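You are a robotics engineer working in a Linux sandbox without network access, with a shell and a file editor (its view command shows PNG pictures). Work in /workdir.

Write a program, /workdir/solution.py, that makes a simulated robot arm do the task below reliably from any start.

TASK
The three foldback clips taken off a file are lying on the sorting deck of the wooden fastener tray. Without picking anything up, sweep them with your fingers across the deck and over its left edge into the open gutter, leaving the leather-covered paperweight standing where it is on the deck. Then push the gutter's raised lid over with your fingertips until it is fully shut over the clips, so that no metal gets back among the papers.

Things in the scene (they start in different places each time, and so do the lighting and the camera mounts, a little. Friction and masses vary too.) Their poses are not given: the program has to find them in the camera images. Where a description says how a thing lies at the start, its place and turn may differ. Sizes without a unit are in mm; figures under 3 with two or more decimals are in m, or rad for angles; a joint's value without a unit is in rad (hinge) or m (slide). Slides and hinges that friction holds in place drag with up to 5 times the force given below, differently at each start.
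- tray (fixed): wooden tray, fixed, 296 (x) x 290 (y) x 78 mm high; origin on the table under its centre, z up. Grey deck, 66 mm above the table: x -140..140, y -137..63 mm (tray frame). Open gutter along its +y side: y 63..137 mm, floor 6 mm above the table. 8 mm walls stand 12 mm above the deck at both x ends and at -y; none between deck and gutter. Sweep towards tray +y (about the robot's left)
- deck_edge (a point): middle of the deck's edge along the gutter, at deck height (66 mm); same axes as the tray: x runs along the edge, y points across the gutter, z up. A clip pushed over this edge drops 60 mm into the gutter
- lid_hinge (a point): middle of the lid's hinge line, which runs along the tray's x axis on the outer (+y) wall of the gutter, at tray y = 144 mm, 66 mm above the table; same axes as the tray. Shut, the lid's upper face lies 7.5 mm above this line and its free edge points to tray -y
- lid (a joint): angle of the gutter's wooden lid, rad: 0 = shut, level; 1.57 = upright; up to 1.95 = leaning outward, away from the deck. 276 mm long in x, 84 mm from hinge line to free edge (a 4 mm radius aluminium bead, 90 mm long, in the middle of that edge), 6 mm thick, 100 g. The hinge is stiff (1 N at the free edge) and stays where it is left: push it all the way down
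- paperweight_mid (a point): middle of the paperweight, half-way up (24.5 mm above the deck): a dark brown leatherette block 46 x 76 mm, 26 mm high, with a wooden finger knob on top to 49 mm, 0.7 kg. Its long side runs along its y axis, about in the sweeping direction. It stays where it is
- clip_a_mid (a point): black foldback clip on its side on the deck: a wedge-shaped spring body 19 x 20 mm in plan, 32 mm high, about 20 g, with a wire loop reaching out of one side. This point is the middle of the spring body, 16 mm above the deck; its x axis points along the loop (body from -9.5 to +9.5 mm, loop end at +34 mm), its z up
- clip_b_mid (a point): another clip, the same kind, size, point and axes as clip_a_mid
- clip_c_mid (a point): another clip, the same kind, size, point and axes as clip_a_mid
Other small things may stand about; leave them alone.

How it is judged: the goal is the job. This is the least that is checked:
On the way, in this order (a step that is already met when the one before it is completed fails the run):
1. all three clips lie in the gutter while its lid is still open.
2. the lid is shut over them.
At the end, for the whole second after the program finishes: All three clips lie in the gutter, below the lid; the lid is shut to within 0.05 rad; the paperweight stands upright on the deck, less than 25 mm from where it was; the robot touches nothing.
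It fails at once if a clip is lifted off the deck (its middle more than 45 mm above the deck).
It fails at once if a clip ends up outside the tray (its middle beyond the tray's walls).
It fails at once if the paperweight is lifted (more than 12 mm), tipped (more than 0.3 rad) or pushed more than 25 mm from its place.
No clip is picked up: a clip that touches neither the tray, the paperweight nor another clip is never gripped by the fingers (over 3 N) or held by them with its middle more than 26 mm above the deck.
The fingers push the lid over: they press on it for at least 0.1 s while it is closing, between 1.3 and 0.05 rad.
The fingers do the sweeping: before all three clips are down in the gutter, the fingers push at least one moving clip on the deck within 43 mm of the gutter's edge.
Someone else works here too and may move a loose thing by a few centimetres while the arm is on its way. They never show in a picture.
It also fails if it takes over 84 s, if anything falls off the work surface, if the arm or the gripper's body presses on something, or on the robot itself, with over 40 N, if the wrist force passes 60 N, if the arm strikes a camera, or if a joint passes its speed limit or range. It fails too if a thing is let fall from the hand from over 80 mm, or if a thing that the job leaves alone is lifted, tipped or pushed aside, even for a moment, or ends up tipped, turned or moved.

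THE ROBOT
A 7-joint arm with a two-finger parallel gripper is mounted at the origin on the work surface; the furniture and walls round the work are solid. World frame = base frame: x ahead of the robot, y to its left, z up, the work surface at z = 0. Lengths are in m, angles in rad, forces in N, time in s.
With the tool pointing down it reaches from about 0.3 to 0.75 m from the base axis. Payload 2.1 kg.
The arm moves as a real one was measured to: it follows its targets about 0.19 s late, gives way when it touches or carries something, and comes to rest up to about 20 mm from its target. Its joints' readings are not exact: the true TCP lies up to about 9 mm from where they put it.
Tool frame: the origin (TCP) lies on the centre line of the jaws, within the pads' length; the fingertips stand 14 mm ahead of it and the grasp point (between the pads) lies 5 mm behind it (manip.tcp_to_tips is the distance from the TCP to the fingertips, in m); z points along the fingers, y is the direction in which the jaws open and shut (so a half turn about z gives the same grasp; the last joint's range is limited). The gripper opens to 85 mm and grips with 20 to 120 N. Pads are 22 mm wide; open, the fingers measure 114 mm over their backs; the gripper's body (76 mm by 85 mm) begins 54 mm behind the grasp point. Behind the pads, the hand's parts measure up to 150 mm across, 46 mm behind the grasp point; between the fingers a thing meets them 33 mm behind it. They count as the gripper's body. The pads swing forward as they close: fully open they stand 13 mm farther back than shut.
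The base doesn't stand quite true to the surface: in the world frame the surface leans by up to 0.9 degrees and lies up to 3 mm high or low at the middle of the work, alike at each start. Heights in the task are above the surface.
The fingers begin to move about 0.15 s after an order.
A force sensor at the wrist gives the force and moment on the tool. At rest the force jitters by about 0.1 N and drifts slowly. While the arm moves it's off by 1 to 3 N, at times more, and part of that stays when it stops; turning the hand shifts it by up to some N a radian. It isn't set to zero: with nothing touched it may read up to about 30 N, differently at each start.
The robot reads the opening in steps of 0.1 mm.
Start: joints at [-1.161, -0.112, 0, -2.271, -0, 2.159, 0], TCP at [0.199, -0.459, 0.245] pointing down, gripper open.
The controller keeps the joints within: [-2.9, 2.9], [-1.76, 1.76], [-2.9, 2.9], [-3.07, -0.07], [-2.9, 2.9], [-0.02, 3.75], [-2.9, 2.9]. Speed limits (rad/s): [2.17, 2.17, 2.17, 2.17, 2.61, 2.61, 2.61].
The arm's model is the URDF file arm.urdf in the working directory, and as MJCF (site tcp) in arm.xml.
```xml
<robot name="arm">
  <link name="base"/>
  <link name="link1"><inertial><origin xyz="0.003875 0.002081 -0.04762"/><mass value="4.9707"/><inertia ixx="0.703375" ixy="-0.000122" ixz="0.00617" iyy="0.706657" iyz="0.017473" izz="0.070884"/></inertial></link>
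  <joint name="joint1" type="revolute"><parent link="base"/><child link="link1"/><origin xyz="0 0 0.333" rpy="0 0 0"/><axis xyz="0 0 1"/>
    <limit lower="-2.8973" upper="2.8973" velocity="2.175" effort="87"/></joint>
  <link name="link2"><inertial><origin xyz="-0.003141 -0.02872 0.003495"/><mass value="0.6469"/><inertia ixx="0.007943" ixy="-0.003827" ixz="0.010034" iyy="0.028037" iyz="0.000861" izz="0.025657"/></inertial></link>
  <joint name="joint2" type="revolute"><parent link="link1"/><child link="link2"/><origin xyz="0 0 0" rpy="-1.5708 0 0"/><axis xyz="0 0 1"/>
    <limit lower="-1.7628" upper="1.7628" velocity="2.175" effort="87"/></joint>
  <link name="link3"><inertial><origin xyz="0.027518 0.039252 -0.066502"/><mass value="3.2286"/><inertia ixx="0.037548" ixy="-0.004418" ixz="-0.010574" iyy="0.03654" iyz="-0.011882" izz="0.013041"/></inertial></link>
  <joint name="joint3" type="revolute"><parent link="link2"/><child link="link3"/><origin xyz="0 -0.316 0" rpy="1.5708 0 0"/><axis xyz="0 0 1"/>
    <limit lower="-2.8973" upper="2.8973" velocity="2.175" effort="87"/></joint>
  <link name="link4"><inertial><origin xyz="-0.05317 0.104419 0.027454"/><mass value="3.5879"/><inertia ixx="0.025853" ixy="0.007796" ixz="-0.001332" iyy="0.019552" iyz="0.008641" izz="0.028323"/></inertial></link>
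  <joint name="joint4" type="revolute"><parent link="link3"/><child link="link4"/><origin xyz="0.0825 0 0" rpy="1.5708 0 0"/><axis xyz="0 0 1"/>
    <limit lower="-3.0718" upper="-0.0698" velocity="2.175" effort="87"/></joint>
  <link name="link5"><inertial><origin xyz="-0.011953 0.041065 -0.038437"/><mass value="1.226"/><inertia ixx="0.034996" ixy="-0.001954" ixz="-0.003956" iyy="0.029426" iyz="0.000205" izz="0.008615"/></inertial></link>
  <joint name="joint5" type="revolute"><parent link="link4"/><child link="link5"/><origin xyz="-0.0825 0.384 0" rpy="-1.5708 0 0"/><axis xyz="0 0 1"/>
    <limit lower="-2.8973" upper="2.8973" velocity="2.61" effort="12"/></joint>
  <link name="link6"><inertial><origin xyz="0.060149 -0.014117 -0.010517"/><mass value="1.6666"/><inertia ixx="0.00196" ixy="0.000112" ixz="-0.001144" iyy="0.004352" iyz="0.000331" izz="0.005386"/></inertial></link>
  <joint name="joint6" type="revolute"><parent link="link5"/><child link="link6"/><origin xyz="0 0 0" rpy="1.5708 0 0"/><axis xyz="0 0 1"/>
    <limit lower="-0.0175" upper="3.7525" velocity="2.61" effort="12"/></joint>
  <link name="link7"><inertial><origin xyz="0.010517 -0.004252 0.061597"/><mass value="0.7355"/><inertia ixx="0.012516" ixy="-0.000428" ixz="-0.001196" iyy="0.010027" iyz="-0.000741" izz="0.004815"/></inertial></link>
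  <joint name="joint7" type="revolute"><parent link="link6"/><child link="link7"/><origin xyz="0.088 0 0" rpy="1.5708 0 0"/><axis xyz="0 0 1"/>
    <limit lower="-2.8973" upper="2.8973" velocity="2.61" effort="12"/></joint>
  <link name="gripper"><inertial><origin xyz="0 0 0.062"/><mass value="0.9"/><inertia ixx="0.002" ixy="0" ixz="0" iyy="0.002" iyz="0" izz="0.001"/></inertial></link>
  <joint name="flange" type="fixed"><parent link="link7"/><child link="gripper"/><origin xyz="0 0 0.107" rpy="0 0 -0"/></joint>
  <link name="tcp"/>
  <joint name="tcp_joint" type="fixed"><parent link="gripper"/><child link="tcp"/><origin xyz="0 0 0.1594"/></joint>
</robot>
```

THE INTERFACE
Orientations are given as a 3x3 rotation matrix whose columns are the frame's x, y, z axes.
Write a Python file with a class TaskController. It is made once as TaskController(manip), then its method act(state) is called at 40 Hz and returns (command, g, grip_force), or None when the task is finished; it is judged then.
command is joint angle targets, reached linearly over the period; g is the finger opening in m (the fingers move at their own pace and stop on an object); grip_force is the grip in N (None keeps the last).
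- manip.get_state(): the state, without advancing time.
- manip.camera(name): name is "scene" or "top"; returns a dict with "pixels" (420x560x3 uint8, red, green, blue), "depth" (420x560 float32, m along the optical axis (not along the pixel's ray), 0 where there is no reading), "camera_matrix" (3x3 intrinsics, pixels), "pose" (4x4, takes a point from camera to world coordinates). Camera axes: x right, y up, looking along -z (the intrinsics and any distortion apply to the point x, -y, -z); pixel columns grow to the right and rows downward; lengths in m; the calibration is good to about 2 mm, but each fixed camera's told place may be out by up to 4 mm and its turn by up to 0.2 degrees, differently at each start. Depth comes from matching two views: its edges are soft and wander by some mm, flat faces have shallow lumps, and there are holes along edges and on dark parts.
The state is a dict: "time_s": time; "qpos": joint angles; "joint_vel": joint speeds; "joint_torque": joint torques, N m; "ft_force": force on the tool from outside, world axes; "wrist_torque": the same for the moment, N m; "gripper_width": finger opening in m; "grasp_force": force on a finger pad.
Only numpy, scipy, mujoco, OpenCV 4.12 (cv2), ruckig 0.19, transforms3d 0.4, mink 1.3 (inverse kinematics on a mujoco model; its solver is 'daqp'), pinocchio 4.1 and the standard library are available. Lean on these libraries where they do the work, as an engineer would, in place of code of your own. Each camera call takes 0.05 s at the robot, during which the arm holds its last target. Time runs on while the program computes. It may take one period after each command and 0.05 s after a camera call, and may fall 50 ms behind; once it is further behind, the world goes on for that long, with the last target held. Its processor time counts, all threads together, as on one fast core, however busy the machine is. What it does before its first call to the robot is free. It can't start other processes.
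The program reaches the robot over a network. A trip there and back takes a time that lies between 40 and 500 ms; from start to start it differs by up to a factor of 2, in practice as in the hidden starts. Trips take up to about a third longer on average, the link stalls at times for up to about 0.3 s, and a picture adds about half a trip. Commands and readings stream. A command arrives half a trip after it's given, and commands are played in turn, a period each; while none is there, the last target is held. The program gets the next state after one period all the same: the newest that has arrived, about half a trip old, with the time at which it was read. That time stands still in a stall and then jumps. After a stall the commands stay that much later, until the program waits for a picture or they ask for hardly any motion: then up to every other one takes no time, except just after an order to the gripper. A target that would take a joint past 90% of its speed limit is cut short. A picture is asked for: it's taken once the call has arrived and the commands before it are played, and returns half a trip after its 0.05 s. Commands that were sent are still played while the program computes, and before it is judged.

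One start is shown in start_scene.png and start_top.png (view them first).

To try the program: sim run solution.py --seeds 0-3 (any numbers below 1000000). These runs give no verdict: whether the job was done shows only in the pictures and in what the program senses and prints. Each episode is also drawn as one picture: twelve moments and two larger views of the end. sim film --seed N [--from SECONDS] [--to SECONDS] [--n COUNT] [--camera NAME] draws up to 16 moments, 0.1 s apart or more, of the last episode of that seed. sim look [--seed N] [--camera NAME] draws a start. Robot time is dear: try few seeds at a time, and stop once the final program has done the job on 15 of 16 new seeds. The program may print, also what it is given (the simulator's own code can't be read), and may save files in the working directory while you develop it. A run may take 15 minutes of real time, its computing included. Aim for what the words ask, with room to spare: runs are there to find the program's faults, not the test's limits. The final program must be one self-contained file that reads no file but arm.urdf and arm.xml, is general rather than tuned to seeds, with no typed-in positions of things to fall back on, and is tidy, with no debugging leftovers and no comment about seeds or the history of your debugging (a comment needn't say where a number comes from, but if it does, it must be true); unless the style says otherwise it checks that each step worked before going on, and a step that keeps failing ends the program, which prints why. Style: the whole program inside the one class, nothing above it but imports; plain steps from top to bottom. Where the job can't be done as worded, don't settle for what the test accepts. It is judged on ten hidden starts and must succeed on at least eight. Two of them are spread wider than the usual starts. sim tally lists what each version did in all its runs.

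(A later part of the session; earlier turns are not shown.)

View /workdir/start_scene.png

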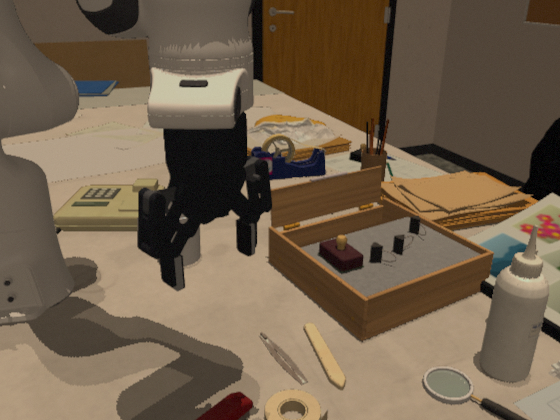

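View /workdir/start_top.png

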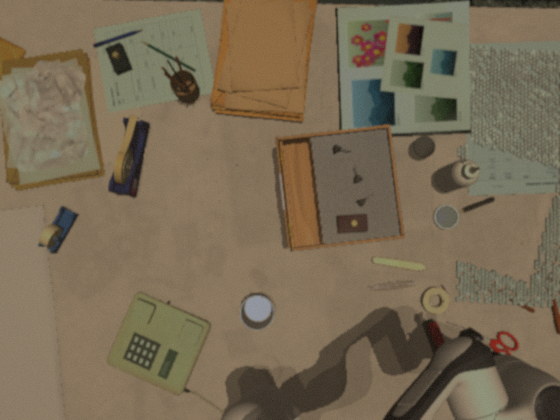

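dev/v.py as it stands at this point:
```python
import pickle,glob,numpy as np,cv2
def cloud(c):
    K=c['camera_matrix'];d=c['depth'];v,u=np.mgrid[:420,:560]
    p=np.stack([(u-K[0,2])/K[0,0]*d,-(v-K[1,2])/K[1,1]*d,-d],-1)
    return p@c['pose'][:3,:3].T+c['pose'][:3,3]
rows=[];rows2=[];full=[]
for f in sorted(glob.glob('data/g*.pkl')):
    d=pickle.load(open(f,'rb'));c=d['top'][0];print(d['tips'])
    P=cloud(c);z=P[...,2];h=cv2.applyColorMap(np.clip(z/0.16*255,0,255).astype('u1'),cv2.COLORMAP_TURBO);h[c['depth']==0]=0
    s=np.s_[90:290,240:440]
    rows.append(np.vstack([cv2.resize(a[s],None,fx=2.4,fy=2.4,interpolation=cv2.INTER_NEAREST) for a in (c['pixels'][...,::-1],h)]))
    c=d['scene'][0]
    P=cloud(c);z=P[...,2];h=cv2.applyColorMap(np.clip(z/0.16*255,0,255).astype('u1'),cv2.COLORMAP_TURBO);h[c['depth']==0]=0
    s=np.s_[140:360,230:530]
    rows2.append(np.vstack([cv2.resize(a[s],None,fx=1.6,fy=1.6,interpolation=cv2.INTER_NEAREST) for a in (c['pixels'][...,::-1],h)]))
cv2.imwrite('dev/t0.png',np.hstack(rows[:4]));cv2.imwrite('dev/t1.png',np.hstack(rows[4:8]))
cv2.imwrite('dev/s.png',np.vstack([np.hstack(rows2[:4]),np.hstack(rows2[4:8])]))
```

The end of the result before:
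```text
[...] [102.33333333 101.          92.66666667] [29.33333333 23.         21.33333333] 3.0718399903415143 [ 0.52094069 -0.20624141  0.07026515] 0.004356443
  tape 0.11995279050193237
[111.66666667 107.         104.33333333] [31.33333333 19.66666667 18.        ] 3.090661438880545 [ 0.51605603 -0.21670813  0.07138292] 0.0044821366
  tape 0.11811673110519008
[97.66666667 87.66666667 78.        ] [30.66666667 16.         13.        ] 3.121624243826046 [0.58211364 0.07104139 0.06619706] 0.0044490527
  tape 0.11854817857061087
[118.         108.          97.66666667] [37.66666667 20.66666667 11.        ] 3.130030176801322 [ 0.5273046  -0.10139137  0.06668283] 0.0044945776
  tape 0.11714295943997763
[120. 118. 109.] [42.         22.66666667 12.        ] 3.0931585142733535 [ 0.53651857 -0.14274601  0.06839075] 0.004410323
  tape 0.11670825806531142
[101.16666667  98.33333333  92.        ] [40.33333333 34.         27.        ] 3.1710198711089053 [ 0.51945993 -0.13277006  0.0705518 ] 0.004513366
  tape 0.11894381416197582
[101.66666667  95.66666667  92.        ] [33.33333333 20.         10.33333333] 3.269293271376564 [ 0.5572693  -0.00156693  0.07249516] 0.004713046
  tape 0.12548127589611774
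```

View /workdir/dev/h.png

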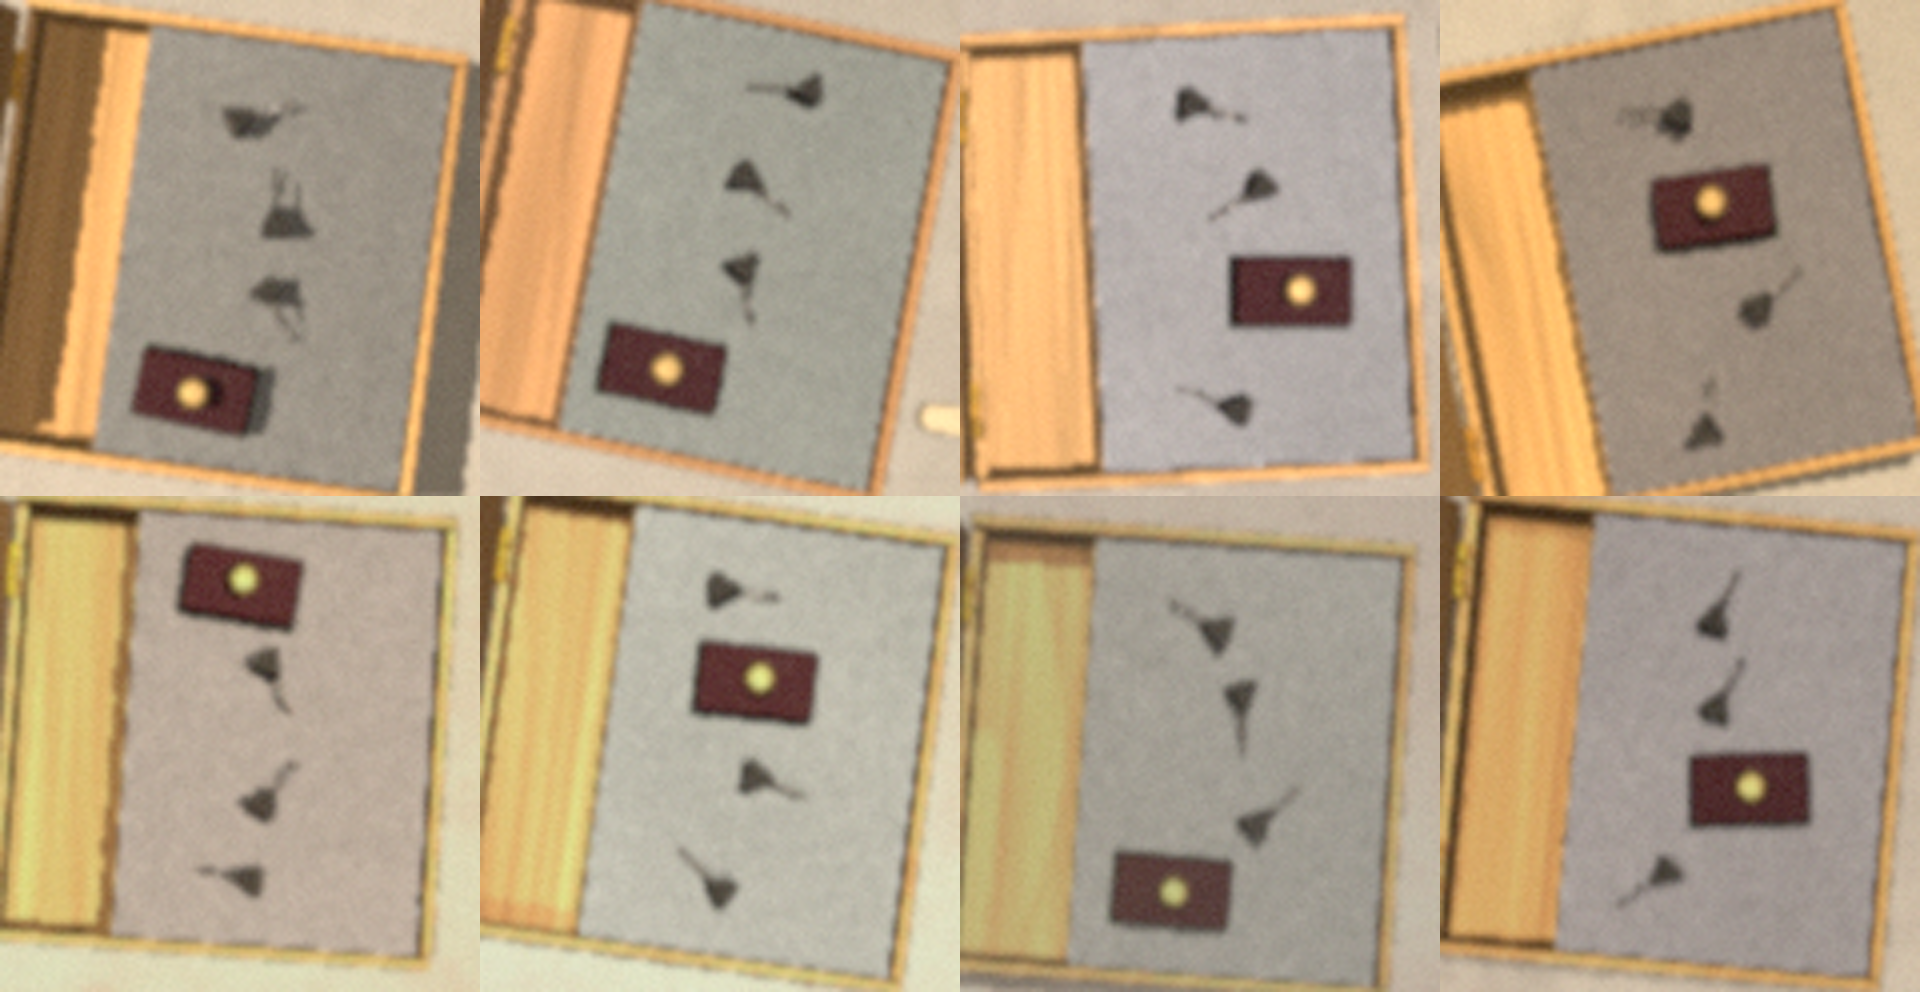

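```bash
cd /workdir; cat > solution.py <<'E'
import collections
import itertools

import cv2
import mink
import mujoco
import numpy as np
import ruckig
from scipy import ndimage, optimize


class TaskController:
    """Sweeps three clips into the tray's gutter, then pushes the lid shut.

    Places are fingertip places in the deck frame: the tray's axes, with the
    origin over the tray's centre at deck height. Every step that moves the arm
    is a generator that yields one joint command per control period.
    """

    class Failed(Exception):
        """A step could not be done; the message says why."""

    PERIOD = 0.025
    LAST_SWEEP_START = 60.0  # leaves time for that sweep and for the lid

    # The tray and the things on it.
    DECK_HEIGHT = 0.066
    SIDE_X, REAR_Y, EDGE_Y, HINGE_Y = 0.140, -0.137, 0.063, 0.144
    WALL_HEIGHT, LID_FACE = 0.012, 0.0075
    WEIGHT_HALF, WEIGHT_HEIGHT = np.array([0.023, 0.038]), 0.026
    CLIP_RADIUS, CLIP_MIDDLE, CLIP_REACH = 0.011, 0.016, 0.036

    # The fingers. A pusher's turn is that of the hand from the stroke's
    # direction. The fork holds a clip between two fingertips; the narrower
    # blade, the back of the shut fingers, is for tight places.
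    PAD_HALF_WIDTH, TIP_THICKNESS = 0.011, 0.0075
    Pusher = collections.namedtuple("Pusher", "opening turn half_width half_depth cost")
    FORK = Pusher(0.014, np.pi / 2, 0.019, 0.011, 0.0)
    BLADE = Pusher(0.0, 0.0, 0.012, 0.012, 0.005)
    Stroke = collections.namedtuple("Stroke", "score pusher heading start end clip")
    TRAVEL_Z, SWEEP_Z = 0.105, 0.006

    # The arm's servo and friction, fitted to a recording of free motion.
    JOINT_STIFFNESS = np.diag([40.0, 30, 50, 25, 35, 25, 10])
    JOINT_DAMPING = np.diag([4.0, 6, 5, 5, 3, 2, 1])
    FLANGE_STIFFNESS = np.diag([400.0, 400, 400, 15, 15, 15])
    FLANGE_DAMPING = np.diag([37.0, 37, 37, 2, 2, 2])
    FRICTION = np.array([0.68, 1.1, 0.0, 0.98, 0.0, 0.87, 0.46])
    HOLDING_TORQUE = np.array([0.0, -1.6, 0.0, 0.9, 0.0, 0.0, 0.0])

    # Plan views of the tray: 1 mm a pixel, columns along x, rows along y.
    MAP_X, MAP_Y = np.meshgrid(np.arange(-160, 161) / 1000, np.arange(-160, 251) / 1000)

    def __init__(self, manip):
        cv2.setNumThreads(1)
        self.manip = manip
        self.model = mujoco.MjModel.from_xml_path("arm.xml")
        self.sensed = mink.Configuration(self.model)
        self.planned = mink.Configuration(self.model)
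        self.hand_task = mink.FrameTask("tcp", "site", 1.0, 1.0)
        self.elbow_task = mink.PostureTask(self.model, [0, 0, 1, 0, 0, 0, 0])
        self.elbow_task.set_target(np.zeros(7))
        self.joint_limits = [mink.ConfigurationLimit(self.model)]
        self.tray = np.eye(4)  # deck frame to world, as the top camera sees it
        self.arm_error = np.zeros(3)  # arm's reading less camera's, in the deck frame
        self.trim = np.zeros(3)
        self.forces = collections.deque(maxlen=4)
        self.opening = 0.0
        self.steps = self.job()

    def act(self, state):
        self.state = state
        self.sensed.update(np.asarray(state["qpos"]))
        self.forces.append(np.asarray(state["ft_force"]))
        try:
            return next(self.steps), self.opening, 20.0
        except StopIteration:
            return None

    # ------------------------------------------------------------------ the job

    def job(self):
        self.find_start()
        try:
            self.find_tray()
            yield from self.feel_corner()
            yield from self.clear_deck()
            yield from self.shut_lid()
            print("Done: the clips are in the gutter and the lid is shut.")
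        except self.Failed as reason:
            print(f"Stopped: {reason}.")
            if self.place[2] < self.TRAVEL_Z - 0.001:
                yield from self.rise()

    def feel_corner(self):
        """Touch the deck and two walls to tie the arm's readings to the camera's."""
        for _ in range(3):
            self.survey()
            corners = [np.array([side * (self.SIDE_X - 0.030), self.REAR_Y + 0.030]) for side in (-1, 1)]
            spot = max(corners, key=lambda corner: min(self.room(corner), 0.04) - 0.01 * corner[0])
            side = np.sign(spot[0])
            self.opening = 0.0
            yield from self.travel(spot, np.pi / 2 + self.FORK.turn)
            deck = yield from self.land()
            if deck is not None:
                above = np.append(spot, deck[2] + 0.004)
                yield from self.move(above)
                side_wall = yield from self.touch([side, 0, 0], 0.045)
                yield from self.move(above)
                rear_wall = yield from self.touch([0, -1, 0], 0.045)
                yield from self.move(above)
                if side_wall is not None and rear_wall is not None:
                    error = np.array([side_wall[0] - side * (self.SIDE_X - self.TIP_THICKNESS),
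                                      rear_wall[1] - (self.REAR_Y + self.PAD_HALF_WIDTH), deck[2]])
                    if np.abs(error).max() < 0.018:
                        self.arm_error += error
                        self.place = self.place - error
                        yield from self.stand_clear()
                        return
            yield from self.stand_clear()
        raise self.Failed("the tray's corner was not felt where the camera saw it")

    def clear_deck(self):
        """Look, push one clip, and look again, until the deck is clear."""
        self.survey()
        if len(self.clips) == 0:
            raise self.Failed("no clip was found on the deck")
        while len(self.clips):
            if self.state["time_s"] > self.LAST_SWEEP_START:
                raise self.Failed(f"time is short and {len(self.clips)} clip(s) are still on the deck")
            yield from self.sweep(self.plan_stroke())
            yield from self.stand_clear()
            self.survey()

    def sweep(self, stroke):
        """One stroke. It is broken off if anything heavier than a clip is in the way."""
        self.opening = stroke.pusher.opening
        yield from self.travel(stroke.start, stroke.heading + stroke.pusher.turn)
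        deck = yield from self.land()
        if deck is None:
            print("Something lay under the fingers; looking again.")
            return
        height = deck[2] + self.SWEEP_Z
        yield from self.move(np.append(stroke.start, height))
        yield from self.settle()
        blocked = yield from self.move(np.append(stroke.end, height), speed=0.06, force_limit=4.0)
        if blocked:
            print("The stroke met resistance; looking again.")
            back = stroke.start - stroke.end
            yield from self.move(self.place + 0.005 * np.append(back / np.linalg.norm(back), 0))
        elif stroke.pusher is self.FORK and stroke.end[1] > self.EDGE_Y:
            self.opening += 0.006  # so that no clip can stay wedged between the fingers
        yield from self.wait(0.3)

    def shut_lid(self):
        """Reach behind the lid, carry it round its hinge and press it home."""
        radius = 0.062
        for _ in range(3):
            x = self.lid_lane()

            def on_lid(angle):
                y = self.HINGE_Y - radius * np.cos(angle) + self.LID_FACE * np.sin(angle)
                z = radius * np.sin(angle) + self.LID_FACE * np.cos(angle)
                return np.array([x, y + self.PAD_HALF_WIDTH, z])

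            self.opening = 0.0
            angle = min(self.lid_angle(), np.pi / 2)
            if angle > 1.0:
                angle = np.pi / 2
                behind = np.array([x, self.HINGE_Y + 0.060, radius])
                yield from self.travel(behind[:2], np.pi / 2 + self.FORK.turn)
                blocked = yield from self.move(behind, speed=0.06, force_limit=5.0)
                if blocked:
                    yield from self.stand_clear()
                    self.survey()
                    continue
            else:
                angle += 0.3
                yield from self.travel(on_lid(angle)[:2], np.pi / 2 + self.FORK.turn)
            free_force = self.force()
            yield from self.move(on_lid(angle), speed=0.06, force_limit=25.0)
            yield from self.follow(lambda share: (on_lid(angle * (1 - share)), self.yaw), radius * angle,
                                   0.05, 25.0, free_force)
            pressed = yield from self.move(self.place - [0, 0, 0.045], speed=0.025, force_limit=18.0,
                                           free_force=free_force)
            height = self.fingertips()[2]
            yield from self.stand_clear()
            self.survey()
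            if pressed and height < self.LID_FACE + 0.007 and self.lid_angle() < 0.05:
                return
            print("The lid is not shut yet.")
            if self.state["time_s"] > 73.0:
                break
        raise self.Failed("the lid would not shut")

    # ----------------------------------------------------------------- planning

    def plan_stroke(self):
        """The best stroke into the gutter or, failing that, into a freer lane."""
        pushers = (self.FORK, self.BLADE)
        strokes = [self.rate_stroke(clip, pusher, heading, (self.EDGE_Y + 0.012 - clip[1]) / np.sin(heading))
                   for clip, pusher, heading
                   in itertools.product(self.clips, pushers, np.radians(np.arange(50, 131, 5)))]
        if not any(strokes):
            for clip, pusher, heading in itertools.product(self.clips, pushers, np.radians(np.arange(0, 360, 15))):
                shift = 0.04 * np.array([np.cos(heading), np.sin(heading)])
                gain = self.lane_room(clip + shift) - self.lane_room(clip)
                stroke = self.rate_stroke(clip, pusher, heading, 0.02) if gain > 0.003 else None
                strokes.append(stroke and stroke._replace(score=stroke.score + gain))
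        if not any(strokes):
            raise self.Failed("no clip can be pushed without striking the paperweight or a wall")
        return max(filter(None, strokes), key=lambda stroke: stroke.score)

    def rate_stroke(self, clip, pusher, heading, length):
        """The best stroke that ends `length` past the clip's place, or None if none is safe."""
        ahead = np.array([np.cos(heading), np.sin(heading)])
        left = np.array([-ahead[1], ahead[0]])
        others = [other for other in self.clips if other is not clip]
        track = clip + np.linspace(0, length + 0.02, 20)[:, None] * ahead
        clip_room = self.fixed_room(track) - self.CLIP_RADIUS
        if clip_room.min() < min(clip_room[0], 0.003) - 0.001:
            return None
        outline = np.array([u * pusher.half_width * left + v * pusher.half_depth * ahead
                            for u in (-1, -0.5, 0, 0.5, 1) for v in (-1, 0, 1)])
        offsets = np.arange(-3, 4) * 0.002
        run_ups = pusher.half_depth + np.arange(0.016, 0.047, 0.005)
        starts = clip + offsets[:, None, None] * left - run_ups[None, :, None] * ahead
        ends = clip + offsets[:, None, None] * left + length * ahead + np.zeros_like(starts)
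        paths = np.linspace(starts, ends, 12)
        path_room = self.fixed_room(paths[..., None, :] + outline).min(axis=(0, 3))
        landing_room = self.room(starts[..., None, :] + outline).min(axis=2)
        crowding = sum(np.maximum(0, 0.035 - np.linalg.norm(paths - other, axis=-1).min(axis=0)) for other in others)
        score = (np.minimum(path_room, 0.012) + np.minimum(landing_room, 0.008) - pusher.cost
                 + 0.04 * run_ups - 90 * offsets[:, None] ** 2 - 0.3 * crowding - 0.006 * abs(ahead[0]))
        score[(path_room < 0.003) | (landing_room < 0.001)] = -np.inf
        best = np.unravel_index(score.argmax(), score.shape)
        if np.isinf(score[best]):
            return None
        return self.Stroke(score[best], pusher, heading, starts[best], ends[best], clip)

    def weight_distance(self, points):
        """Signed distance, in plan, from the paperweight's outline."""
        out = np.abs((points - self.weight_place) @ self.weight_axes) - self.WEIGHT_HALF
        return np.linalg.norm(np.maximum(out, 0), axis=-1) + np.minimum(out.max(axis=-1), 0)

    def fixed_room(self, points):
        """Distance to the nearest thing that must not be struck: a wall or the paperweight."""
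        walls = np.minimum(self.SIDE_X - np.abs(points[..., 0]), points[..., 1] - self.REAR_Y)
        return np.minimum(walls, self.weight_distance(points))

    def room(self, points):
        """Distance to the nearest thing on the deck, clips and their loops included."""
        cells = [(points[..., 1] - self.MAP_Y[0, 0]) * 1000, (points[..., 0] - self.MAP_X[0, 0]) * 1000]
        clips = ndimage.map_coordinates(self.clip_distance, np.reshape(cells, (2, -1)), order=0, mode="nearest")
        return np.minimum(self.fixed_room(points), clips.reshape(points.shape[:-1]))

    def lane_room(self, clip):
        """How freely a straight stroke from behind this place would reach the gutter."""
        lane = np.linspace(clip - [0, 0.035], [clip[0], self.EDGE_Y], 20)
        beside = abs(clip[0] - self.weight_place[0])
        return min(self.fixed_room(lane).min(), 0.03) + 0.2 * min(beside, 0.05)

    def lid_lane(self):
        """Where along the lid to reach behind it: near its middle, clear of tall things."""
        def tallest(x):
            behind = (np.abs(self.MAP_X - x) < 0.03) & (self.MAP_Y > self.HINGE_Y + 0.052) & (self.MAP_Y < 0.23)
            return np.percentile(self.plan_view(self.heights, 0.05)[behind], 98)

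        return min(np.arange(-4, 5) * 0.025, key=lambda x: max(tallest(x), 0.04) + 0.02 * abs(x))

    # ------------------------------------------------------------------- seeing

    def photograph(self):
        """Average two top pictures into colours and world heights, pixel by pixel."""
        shots = [self.manip.camera("top") for _ in range(2)]
        self.top = shots[0]
        self.colours = np.mean([shot["pixels"] for shot in shots], axis=0, dtype=np.float32)
        depths = np.array([shot["depth"] for shot in shots])
        weights = cv2.GaussianBlur((depths > 0).sum(axis=0).astype(np.float32), (7, 7), 0.8)
        depth = cv2.GaussianBlur(depths.sum(axis=0), (7, 7), 0.8) / np.maximum(weights, 1e-9)
        rows, columns = np.indices(depth.shape)
        to_world = self.top["pose"][:3, :3] @ np.diag([1, -1, -1]) @ np.linalg.inv(self.top["camera_matrix"])
        slope = to_world[2, 0] * columns + to_world[2, 1] * rows + to_world[2, 2]
        self.world_heights = np.where(depth > 0, self.top["pose"][2, 3] + slope * depth, 0).astype(np.float32)

    @staticmethod
    def projection(shot, frame):
        """The 3x4 matrix that takes points in `frame` to the picture's pixels."""
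        return shot["camera_matrix"] @ np.diag([1, -1, -1]) @ (np.linalg.inv(shot["pose"]) @ frame)[:3]

    def plan_view(self, image, z):
        """A top-camera image resampled onto the plan-view grid at height z over the deck."""
        grid = np.array([[0.001, 0, self.MAP_X[0, 0]], [0, 0.001, self.MAP_Y[0, 0]], [0, 0, z], [0, 0, 1]])
        return cv2.warpPerspective(image, self.projection(self.top, self.tray) @ grid, self.MAP_X.shape[::-1],
                                   flags=cv2.INTER_LINEAR | cv2.WARP_INVERSE_MAP)

    @staticmethod
    def rotation(angle):
        return np.array([[np.cos(angle), -np.sin(angle)], [np.sin(angle), np.cos(angle)]])

    @staticmethod
    def woodiness(colours):
        return (colours[..., 0] - colours[..., 2]) / (colours.sum(axis=-1) + 1)

    def on_deck(self, margin):
        return ((np.abs(self.MAP_X) < self.SIDE_X - margin)
                & (self.MAP_Y > self.REAR_Y + margin) & (self.MAP_Y < self.EDGE_Y - margin))

    def find_tray(self):
        """Match the tray's shape to the heights, then fit the grey deck's outline."""
        self.photograph()
        cell, corner = 0.005, np.array([0.1, -0.65])
        grid = np.array([[cell, 0, corner[0]], [0, cell, corner[1]], [0, 0, self.DECK_HEIGHT], [0, 0, 1]])
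        heights = cv2.warpPerspective(self.world_heights, self.projection(self.top, np.eye(4)) @ grid, (180, 260),
                                      flags=cv2.INTER_LINEAR | cv2.WARP_INVERSE_MAP)
        raised = ((heights > 0.045) & (heights < 0.125)).astype(np.float32)
        cells = np.stack(np.meshgrid(np.arange(-44, 45), np.arange(-44, 45)), axis=-1) * cell
        matches = []
        for yaw in np.radians(np.arange(-45, 46, 3)):
            x, y = np.moveaxis(cells @ self.rotation(yaw), -1, 0)
            deck = (np.abs(x) < 0.148) & (y > -0.145) & (y < self.EDGE_Y)
            gutter = (np.abs(x) < 0.13) & (y > self.EDGE_Y) & (y < 0.125)
            around = (np.abs(x) < 0.168) & (y > -0.165) & (y < self.EDGE_Y) & ~deck
            shape = deck / deck.sum() - 0.6 * gutter / gutter.sum() - 0.4 * around / around.sum()
            _, score, _, at = cv2.minMaxLoc(cv2.matchTemplate(raised, shape.astype(np.float32), cv2.TM_CCORR))
            matches.append((score, yaw, at))
        score, yaw, at = max(matches)
        if score < 0.65:
            raise self.Failed("the tray was not found")
        tray_before = self.tray.copy()
        self.tray[:2, :2] = self.rotation(yaw)
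        self.tray[:3, 3] = np.append(corner + (np.array(at) + 44) * cell, self.DECK_HEIGHT)
        self.tray[2, 3] = np.percentile(self.plan_view(self.world_heights, 0)[self.on_deck(0.02)], 42)
        for _ in range(2):
            self.fit_deck_outline()
        self.place = (np.linalg.inv(self.tray) @ tray_before @ np.append(self.place, 1))[:3]
        self.yaw -= np.arctan2(self.tray[1, 0], self.tray[0, 0])

    def fit_deck_outline(self):
        """Shift and turn the deck frame onto the edges where grey meets wood."""
        camera = np.linalg.solve(self.tray, self.top["pose"][:, 3])[:2]
        wood = self.woodiness(self.colours)
        project = self.projection(self.top, self.tray)
        across = np.arange(-14, 15) / 1000
        along_x, along_y = np.linspace(-0.12, 0.12, 40), np.linspace(-0.12, 0.045, 30)
        sides = [((1, 0), self.SIDE_X, True), ((-1, 0), self.SIDE_X, True),
                 ((0, -1), -self.REAR_Y, True), ((0, 1), self.EDGE_Y, False)]
        rows, gaps = [], []
        for normal, distance, walled in sides:
            normal = np.array(normal)
            # Seen from outside, a wall's top hides its foot.
            z = self.WALL_HEIGHT if walled and camera @ normal > distance else 0.0
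            points = distance * normal + (np.outer(along_y, [0, 1]) if normal[0] else np.outer(along_x, [1, 0]))
            pixels = (points[:, None] + across[:, None] * normal) @ project[:, :2].T + z * project[:, 2] + project[:, 3]
            profiles = ndimage.map_coordinates(wood, [pixels[..., 1] / pixels[..., 2], pixels[..., 0] / pixels[..., 2]],
                                               order=1)
            gaps.extend(across[ndimage.gaussian_filter(profiles, (1, 1.5), order=(0, 1)).argmax(axis=1)])
            rows.extend([*normal, normal[1] * x - normal[0] * y] for x, y in points)
        rows, gaps = np.array(rows), np.array(gaps)
        fit = optimize.least_squares(lambda shift: rows @ shift - gaps, np.zeros(3), jac=lambda _: rows.copy(),
                                     loss="soft_l1", f_scale=0.001, gtol=1e-12)
        if np.median(np.abs(fit.fun)) > 0.004:
            raise self.Failed("the deck's outline does not fit the picture")
        self.tray[:2, 3] += self.tray[:2, :2] @ fit.x[:2]
        self.tray[:2, :2] = self.tray[:2, :2] @ self.rotation(fit.x[2])

    def survey(self):
        """Find the paperweight and the clips that are on the deck now."""
        self.photograph()
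        self.heights = self.world_heights - np.float32(self.tray[2, 3])
        if np.mean(self.plan_view(self.heights, 0)[self.on_deck(0.01)] > 0.1) > 0.02:
            raise self.Failed("the deck is hidden from the top camera")
        self.find_weight()
        self.find_clips()

    def find_weight(self):
        colours = self.plan_view(self.colours, self.WEIGHT_HEIGHT)
        redness = (colours[..., 0] + colours[..., 2] - 2 * colours[..., 1]) / (colours.sum(axis=-1) + 1)
        redness = cv2.GaussianBlur(redness - np.median(redness[self.on_deck(0.01)]), (0, 0), 1.5)
        red = (redness > 0.4 * np.percentile(redness[self.on_deck(0)], 98)) & self.on_deck(-0.005)
        outlines, _ = cv2.findContours(red.astype(np.uint8), cv2.RETR_EXTERNAL, cv2.CHAIN_APPROX_NONE)
        outline = max(outlines, key=cv2.contourArea, default=None)
        if outline is None or not 2200 < cv2.contourArea(outline) < 5000:
            raise self.Failed("the paperweight was not found on the deck")
        moments = cv2.moments(cv2.convexHull(outline))
        long_axis = 0.5 * np.arctan2(2 * moments["mu11"], moments["mu20"] - moments["mu02"])
        self.weight_axes = self.rotation(long_axis - np.pi / 2)
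        self.weight_place = (np.array([moments["m10"], moments["m01"]]) / moments["m00"] / 1000
                             + [self.MAP_X[0, 0], self.MAP_Y[0, 0]])

    def find_clips(self):
        """A clip is darker than the deck round it, is not wood, and stands up from it."""
        places = np.stack([self.MAP_X, self.MAP_Y], axis=-1)
        free = self.on_deck(0.001) & (self.weight_distance(places) > 0.004)
        colours = self.plan_view(self.colours, self.CLIP_MIDDLE)
        grey = cv2.GaussianBlur(colours.mean(axis=-1), (0, 0), 0.8)
        ground = cv2.morphologyEx(cv2.GaussianBlur(grey, (0, 0), 2), cv2.MORPH_CLOSE, np.ones((41, 41), np.uint8))
        wood = self.woodiness(colours)
        darkness = np.clip(1 - grey / (ground + 1e-3), 0, 0.6) * free * (wood < np.median(wood[free]) + 0.09)
        heights = self.plan_view(self.heights, self.CLIP_MIDDLE)
        heights -= np.minimum(np.median(heights[:, np.abs(self.MAP_X[0]) < self.SIDE_X], axis=1, keepdims=True), 0.003)
        evidence = np.clip((darkness - 0.15) / 0.35, 0, 1) * np.clip((heights - 0.003) / 0.012, 0, 1)
        peaks = cv2.GaussianBlur(evidence, (0, 0), 4)
        self.clips = []
        taken = np.zeros_like(free)
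        while peaks.max() > 0.25 and len(self.clips) < 3:
            clip = places[np.unravel_index(peaks.argmax(), peaks.shape)]
            near = np.linalg.norm(places - clip, axis=-1) < 0.014
            clip = np.average(places[near], axis=0, weights=evidence[near])
            distance = np.linalg.norm(places - clip, axis=-1)
            peaks[distance < 0.019] = 0
            taken |= (distance < self.CLIP_RADIUS) | ((distance < self.CLIP_REACH + 0.003) & (darkness > 0.11))
            self.clips.append(clip)
        self.clip_distance = cv2.distanceTransform((~taken).astype(np.uint8), cv2.DIST_L2, 5) / 1000

    def lid_angle(self):
        """The lid's angle from the height of its face; pi/2 if the gutter lies open."""
        heights = self.plan_view(self.heights, self.LID_FACE)
        middle = np.abs(self.MAP_X) < 0.12
        face = np.median(heights[middle & (np.abs(self.MAP_Y - (self.HINGE_Y - 0.060)) < 0.008)])
        deck = np.median(heights[middle & (np.abs(self.MAP_Y - (self.EDGE_Y - 0.020)) < 0.008)])
        return np.arctan2(face - deck - self.LID_FACE, 0.060) if face > -0.02 else np.pi / 2

    # ------------------------------------------------------------------- moving

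    def find_start(self):
        hand = self.sensed.get_transform_frame_to_world("tcp", "site").rotation().as_matrix()
        self.yaw = np.arctan2(hand[1, 0], hand[0, 0])
        self.take_hold()

    def take_hold(self):
        """Plan on from where the fingertips are, which eases off any contact."""
        self.place = self.fingertips()
        self.planned.update(self.sensed.q)
        self.solve_joints()
        self.joint_speed = np.zeros(7)
        self.recent = collections.deque([self.world_tips(self.planned)] * 22, maxlen=22)

    def world_tips(self, configuration):
        hand = configuration.get_transform_frame_to_world("tcp", "site")
        return hand.apply(np.array([0, 0, self.manip.tcp_to_tips]))

    def fingertips(self):
        return self.tray[:3, :3].T @ (self.world_tips(self.sensed) - self.tray[:3, 3]) - self.arm_error

    def force(self):
        return np.mean(self.forces, axis=0)

    def solve_joints(self):
        """Joint angles for the planned place and yaw, with the fingers pointing down."""
        tcp = self.tray[:3, :3] @ (self.place + self.arm_error + [0, 0, self.manip.tcp_to_tips]) + self.tray[:3, 3]
        yaw = self.yaw + np.arctan2(self.tray[1, 0], self.tray[0, 0])
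        pose = mink.SE3.from_rotation_and_translation(mink.SO3.from_rpy_radians(np.pi, 0, yaw), tcp)
        self.hand_task.set_target(pose)
        for _ in range(2):
            step = mink.solve_ik(self.planned, [self.hand_task, self.elbow_task], 1.0, "daqp", 1e-8,
                                 limits=self.joint_limits)
            self.planned.integrate_inplace(step, 1.0)

    def command(self):
        """The joint target that makes the soft, sticky arm follow the plan."""
        before = self.planned.q
        self.solve_joints()
        joints, data = self.planned.q, self.planned.data
        speed = (joints - before) / self.PERIOD
        acceleration = (speed - self.joint_speed) / self.PERIOD
        self.joint_speed = speed

        # The readings are late by a varying time, so the error is taken to the
        # nearest of the places planned 0.15 to 0.55 s ago.
        tips = self.world_tips(self.planned)
        self.recent.append(tips)
        errors = np.array(self.recent)[:-6] - self.world_tips(self.sensed)
        self.error = errors[np.linalg.norm(errors, axis=1).argmin()]
        travel = self.recent[-7] - self.recent[0]
        if np.linalg.norm(travel) > 0.004:
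            self.error -= travel * (travel @ self.error) / (travel @ travel)
        if np.linalg.norm(travel) < 0.05:
            self.trim = np.clip(self.trim + 2.0 * self.PERIOD * np.clip(self.error, -0.004, 0.004), -0.01, 0.01)

        hand = self.model.body("gripper").id
        flange, at_tips = np.zeros((6, 7)), np.zeros((6, 7))
        mujoco.mj_jacBody(self.model, data, flange[:3], flange[3:], hand)
        mujoco.mj_jac(self.model, data, at_tips[:3], at_tips[3:], tips, hand)
        inertial = np.zeros(7)
        mujoco.mj_crb(self.model, data)
        mujoco.mj_mulM(self.model, data, inertial, acceleration)
        stiffness = self.JOINT_STIFFNESS + flange.T @ self.FLANGE_STIFFNESS @ flange
        damping = self.JOINT_DAMPING + flange.T @ self.FLANGE_DAMPING @ flange
        torque = damping @ speed + inertial + self.FRICTION * np.tanh(speed / 0.005) + self.HOLDING_TORQUE
        correction = self.trim + 0.5 * np.clip(self.error, -0.005, 0.005)
        return (joints + np.linalg.solve(stiffness, torque)
                + np.linalg.lstsq(at_tips, np.append(correction, np.zeros(3)), rcond=None)[0])

    def wait(self, seconds):
        for _ in range(round(seconds / self.PERIOD)):
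            yield self.command()

    def settle(self):
        """Wait, for at most a second, until the fingertips are at the planned place."""
        yield from self.wait(0.2)
        for _ in range(32):
            if np.linalg.norm(self.fingertips() - self.place) < 0.0015:
                return
            yield self.command()

    def follow(self, path, length, speed, force_limit, free_force=None):
        """Follow path(0..1) -> (place, yaw). Returns True if a contact stopped it."""
        if length < 1e-5:
            return False
        free_force = self.force() if free_force is None else free_force
        profile, trajectory = ruckig.InputParameter(1), ruckig.Trajectory(1)
        profile.target_position = [length]
        profile.max_velocity, profile.max_acceleration, profile.max_jerk = [speed], [max(0.3, 2.5 * speed)], [6.0]
        ruckig.Ruckig(1).calculate(profile, trajectory)
        for time in np.arange(self.PERIOD, trajectory.duration + self.PERIOD, self.PERIOD):
            if np.linalg.norm(self.force() - free_force) > force_limit:
                self.take_hold()
                return True
            self.place, self.yaw = path(trajectory.at_time(min(time, trajectory.duration))[0][0] / length)
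            yield self.command()
        return False

    def move(self, place, yaw=None, speed=0.1, force_limit=np.inf, free_force=None):
        """Move in a straight line. Returns True if a contact stopped it."""
        start, start_yaw = self.place, self.yaw
        shift, turn = place - start, 0.0 if yaw is None else yaw - start_yaw
        length = max(np.linalg.norm(shift), 0.3 * abs(turn))
        return (yield from self.follow(lambda share: (start + share * shift, start_yaw + share * turn),
                                       length, speed, force_limit, free_force))

    def touch(self, direction, reach):
        """Creep along `direction`. Returns where the fingertips met something, or None."""
        yield from self.wait(0.3)
        met = yield from self.move(self.place + reach * np.array(direction), speed=0.025, force_limit=4.0)
        return self.place if met else None

    def land(self):
        """Lower the fingertips onto the deck. Returns where they met it, or None."""
        yield from self.settle()
        blocked = yield from self.move(np.append(self.place[:2], 0.045), speed=0.15, force_limit=8.0)
        blocked = blocked or (yield from self.move(np.append(self.place[:2], 0.014), speed=0.05, force_limit=5.0))
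        deck = None if blocked else (yield from self.touch([0, 0, -1], 0.045))
        return deck if deck is not None and abs(deck[2]) < 0.014 else None

    def rise(self):
        yield from self.move(np.append(self.place[:2], self.TRAVEL_Z), speed=0.25)

    def travel(self, spot, yaw, height=TRAVEL_Z):
        """Cross to above a spot, with the half turn of the hand that suits the last joint."""
        world = self.tray[:2, :2] @ spot + self.tray[:2, 3]
        easy = np.arctan2(world[1], world[0]) - np.arctan2(self.tray[1, 0], self.tray[0, 0]) - 0.9
        yaw = easy + (yaw - easy + np.pi / 2) % np.pi - np.pi / 2
        if (yield from self.move(np.append(spot, height), yaw, speed=0.4, force_limit=20.0)):
            raise self.Failed("the hand struck something on its way")

    def stand_clear(self):
        """Rise and draw back towards the base, out of the top camera's view of the tray."""
        yield from self.rise()
        bearing = np.arctan2(self.tray[1, 3], self.tray[0, 3]) - 0.5
        world = 0.31 * np.array([np.cos(bearing), np.sin(bearing)])
        yield from self.travel(self.tray[:2, :2].T @ (world - self.tray[:2, 3]), 0.0, height=0.17)
        yield from self.wait(0.15)
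E
python - <<'E'
import re
s=open('/workdir/solution.py').read()
s=s.replace("np.pi / 2 + self.FORK.turn","self.JAWS_ALONG_X").replace("0.0, height=0.17)","self.JAWS_ALONG_X, height=0.17)").replace("    TRAVEL_Z, SWEEP_Z = 0.105, 0.006\n","    JAWS_ALONG_X = np.pi / 2\n    TRAVEL_Z, SWEEP_Z = 0.105, 0.006\n")
s=s.replace("FORK = Pusher(0.014, np.pi / 2,","FORK = Pusher(0.014, 0.0,").replace("BLADE = Pusher(0.0, 0.0,","BLADE = Pusher(0.0, np.pi / 2,")
open('/workdir/solution.py','w').write(s)
E
cat > dev/pv.py <<'E'
import sys,pickle,glob,numpy as np,cv2,time
sys.path.insert(0,'.');from solution import TaskController as T
np.set_printoptions(precision=4,suppress=True)
class M:
    tcp_to_tips=.014
    def __init__(s,p):s.p=p;s.i=0
    def camera(s,n):s.i+=1;return s.p[s.i%len(s.p)]
def draw(c,st=None):
    im=cv2.resize(np.clip(c.plan_view(c.colours,.016)[...,::-1]*1.6,0,255).astype('u1'),None,fx=1.5,fy=1.5)
    px=lambda p:tuple(int(v) for v in (np.array(p[:2])*1000+160.5)*1.5)
    cv2.rectangle(im,px((-.14,-.137)),px((.14,.063)),(0,255,0))
    cv2.polylines(im,[np.array([px(c.weight_place+c.weight_axes@(c.WEIGHT_HALF*k)) for k in((1,1),(1,-1),(-1,-1),(-1,1))])],True,(255,255,0))
    for k in c.clips:cv2.circle(im,px(k),16,(0,0,255));cv2.circle(im,px(k),1,(0,0,255))
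    cs,_=cv2.findContours((c.clip_distance==0).astype('u1'),0,1);cv2.drawContours(im,[(k*1.5).astype('i4') for k in cs],-1,(0,255,255))
    if st:
        cv2.line(im,px(st.start),px(st.end),(255,0,0));a=np.array([np.cos(st.heading),np.sin(st.heading)]);l=np.array([-a[1],a[0]])
        for o in(st.start,st.end):cv2.polylines(im,[np.array([px(o+u*st.pusher.half_width*l+v*st.pusher.half_depth*a) for u,v in((1,1),(1,-1),(-1,-1),(-1,1))])],True,(255,0,0))
    return im[::-1].copy()
if __name__=='__main__':
  out=[]
  for f in sorted(glob.glob('data/g*.pkl')):
    d=pickle.load(open(f,'rb'));c=T(M(d['top']));c.place=np.zeros(3);c.yaw=0
    t0=time.time();c.find_tray();t1=time.time();c.survey();t2=time.time();st=c.plan_stroke();t3=time.time()
    print(c.tray[:3,3],np.degrees(np.arctan2(c.tray[1,0],c.tray[0,0])).round(1),c.weight_place,np.array(c.clips).ravel(),c.lid_angle(),c.lid_lane(),np.array([t1-t0,t2-t1,t3-t2]))
    out.append(draw(c,st))
  cv2.imwrite('dev/h.png',np.vstack([np.hstack(out[:4]),np.hstack(out[4:])]))
E
python dev/pv.py
```

View /workdir/dev/h.png

```text
[0.478  0.0247 0.0699] -9.4 [-0.0914  0.0018] [ 0.0835 -0.0044  0.0194 -0.0366 -0.0241 -0.035 ] 1.5707963267948966 0.0 [0.0945 0.0871 0.1327]
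[ 0.5318 -0.1607  0.0701] -11.3 [-0.0902  0.0088] [ 0.0997 -0.0492 -0.0196 -0.03    0.0388 -0.021 ] 1.5707963267948966 0.0 [0.0851 0.0859 0.1259]
[ 0.512  -0.1809  0.0703] 1.9 [-0.0286 -0.0587] [ 0.0947 -0.0026  0.0392 -0.0433 -0.1026 -0.021 ] 1.5707963267948966 0.0 [0.0842 0.0856 0.1195]
[0.5801 0.1139 0.0656] 10.3 [ 0.026  -0.0363] [ 0.0877 -0.025  -0.0407 -0.0505 -0.111  -0.0033] 1.5707963267948966 0.0 [0.0855 0.0867 0.1063]
[ 0.5442 -0.0526  0.0661] -5.0 [ 0.0902 -0.0049] [ 0.0397 -0.0258 -0.0515 -0.0292 -0.0975 -0.0238] 1.5707963267948966 0.0 [0.0867 0.0842 0.1208]
[ 0.5532 -0.0993  0.0677] -9.8 [ 0.0329 -0.0249] [-0.0257 -0.0341  0.0904  0.0046 -0.1003 -0.0216] 1.5707963267948966 0.0 [0.086  0.0818 0.1126]
[ 0.5109 -0.0825  0.0702] -2.8 [-0.088   0.0003] [ 0.0811 -0.0186  0.0411 -0.0358 -0.0409 -0.0514] 1.5707963267948966 0.0 [0.0836 0.097  0.1301]
[0.5602 0.033  0.0719] -6.1 [-0.0288 -0.0502] [ 0.0748 -0.0185  0.0203 -0.025  -0.0856 -0.0031] 1.5707963267948966 0.0 [0.0837 0.07   0.1225]
```

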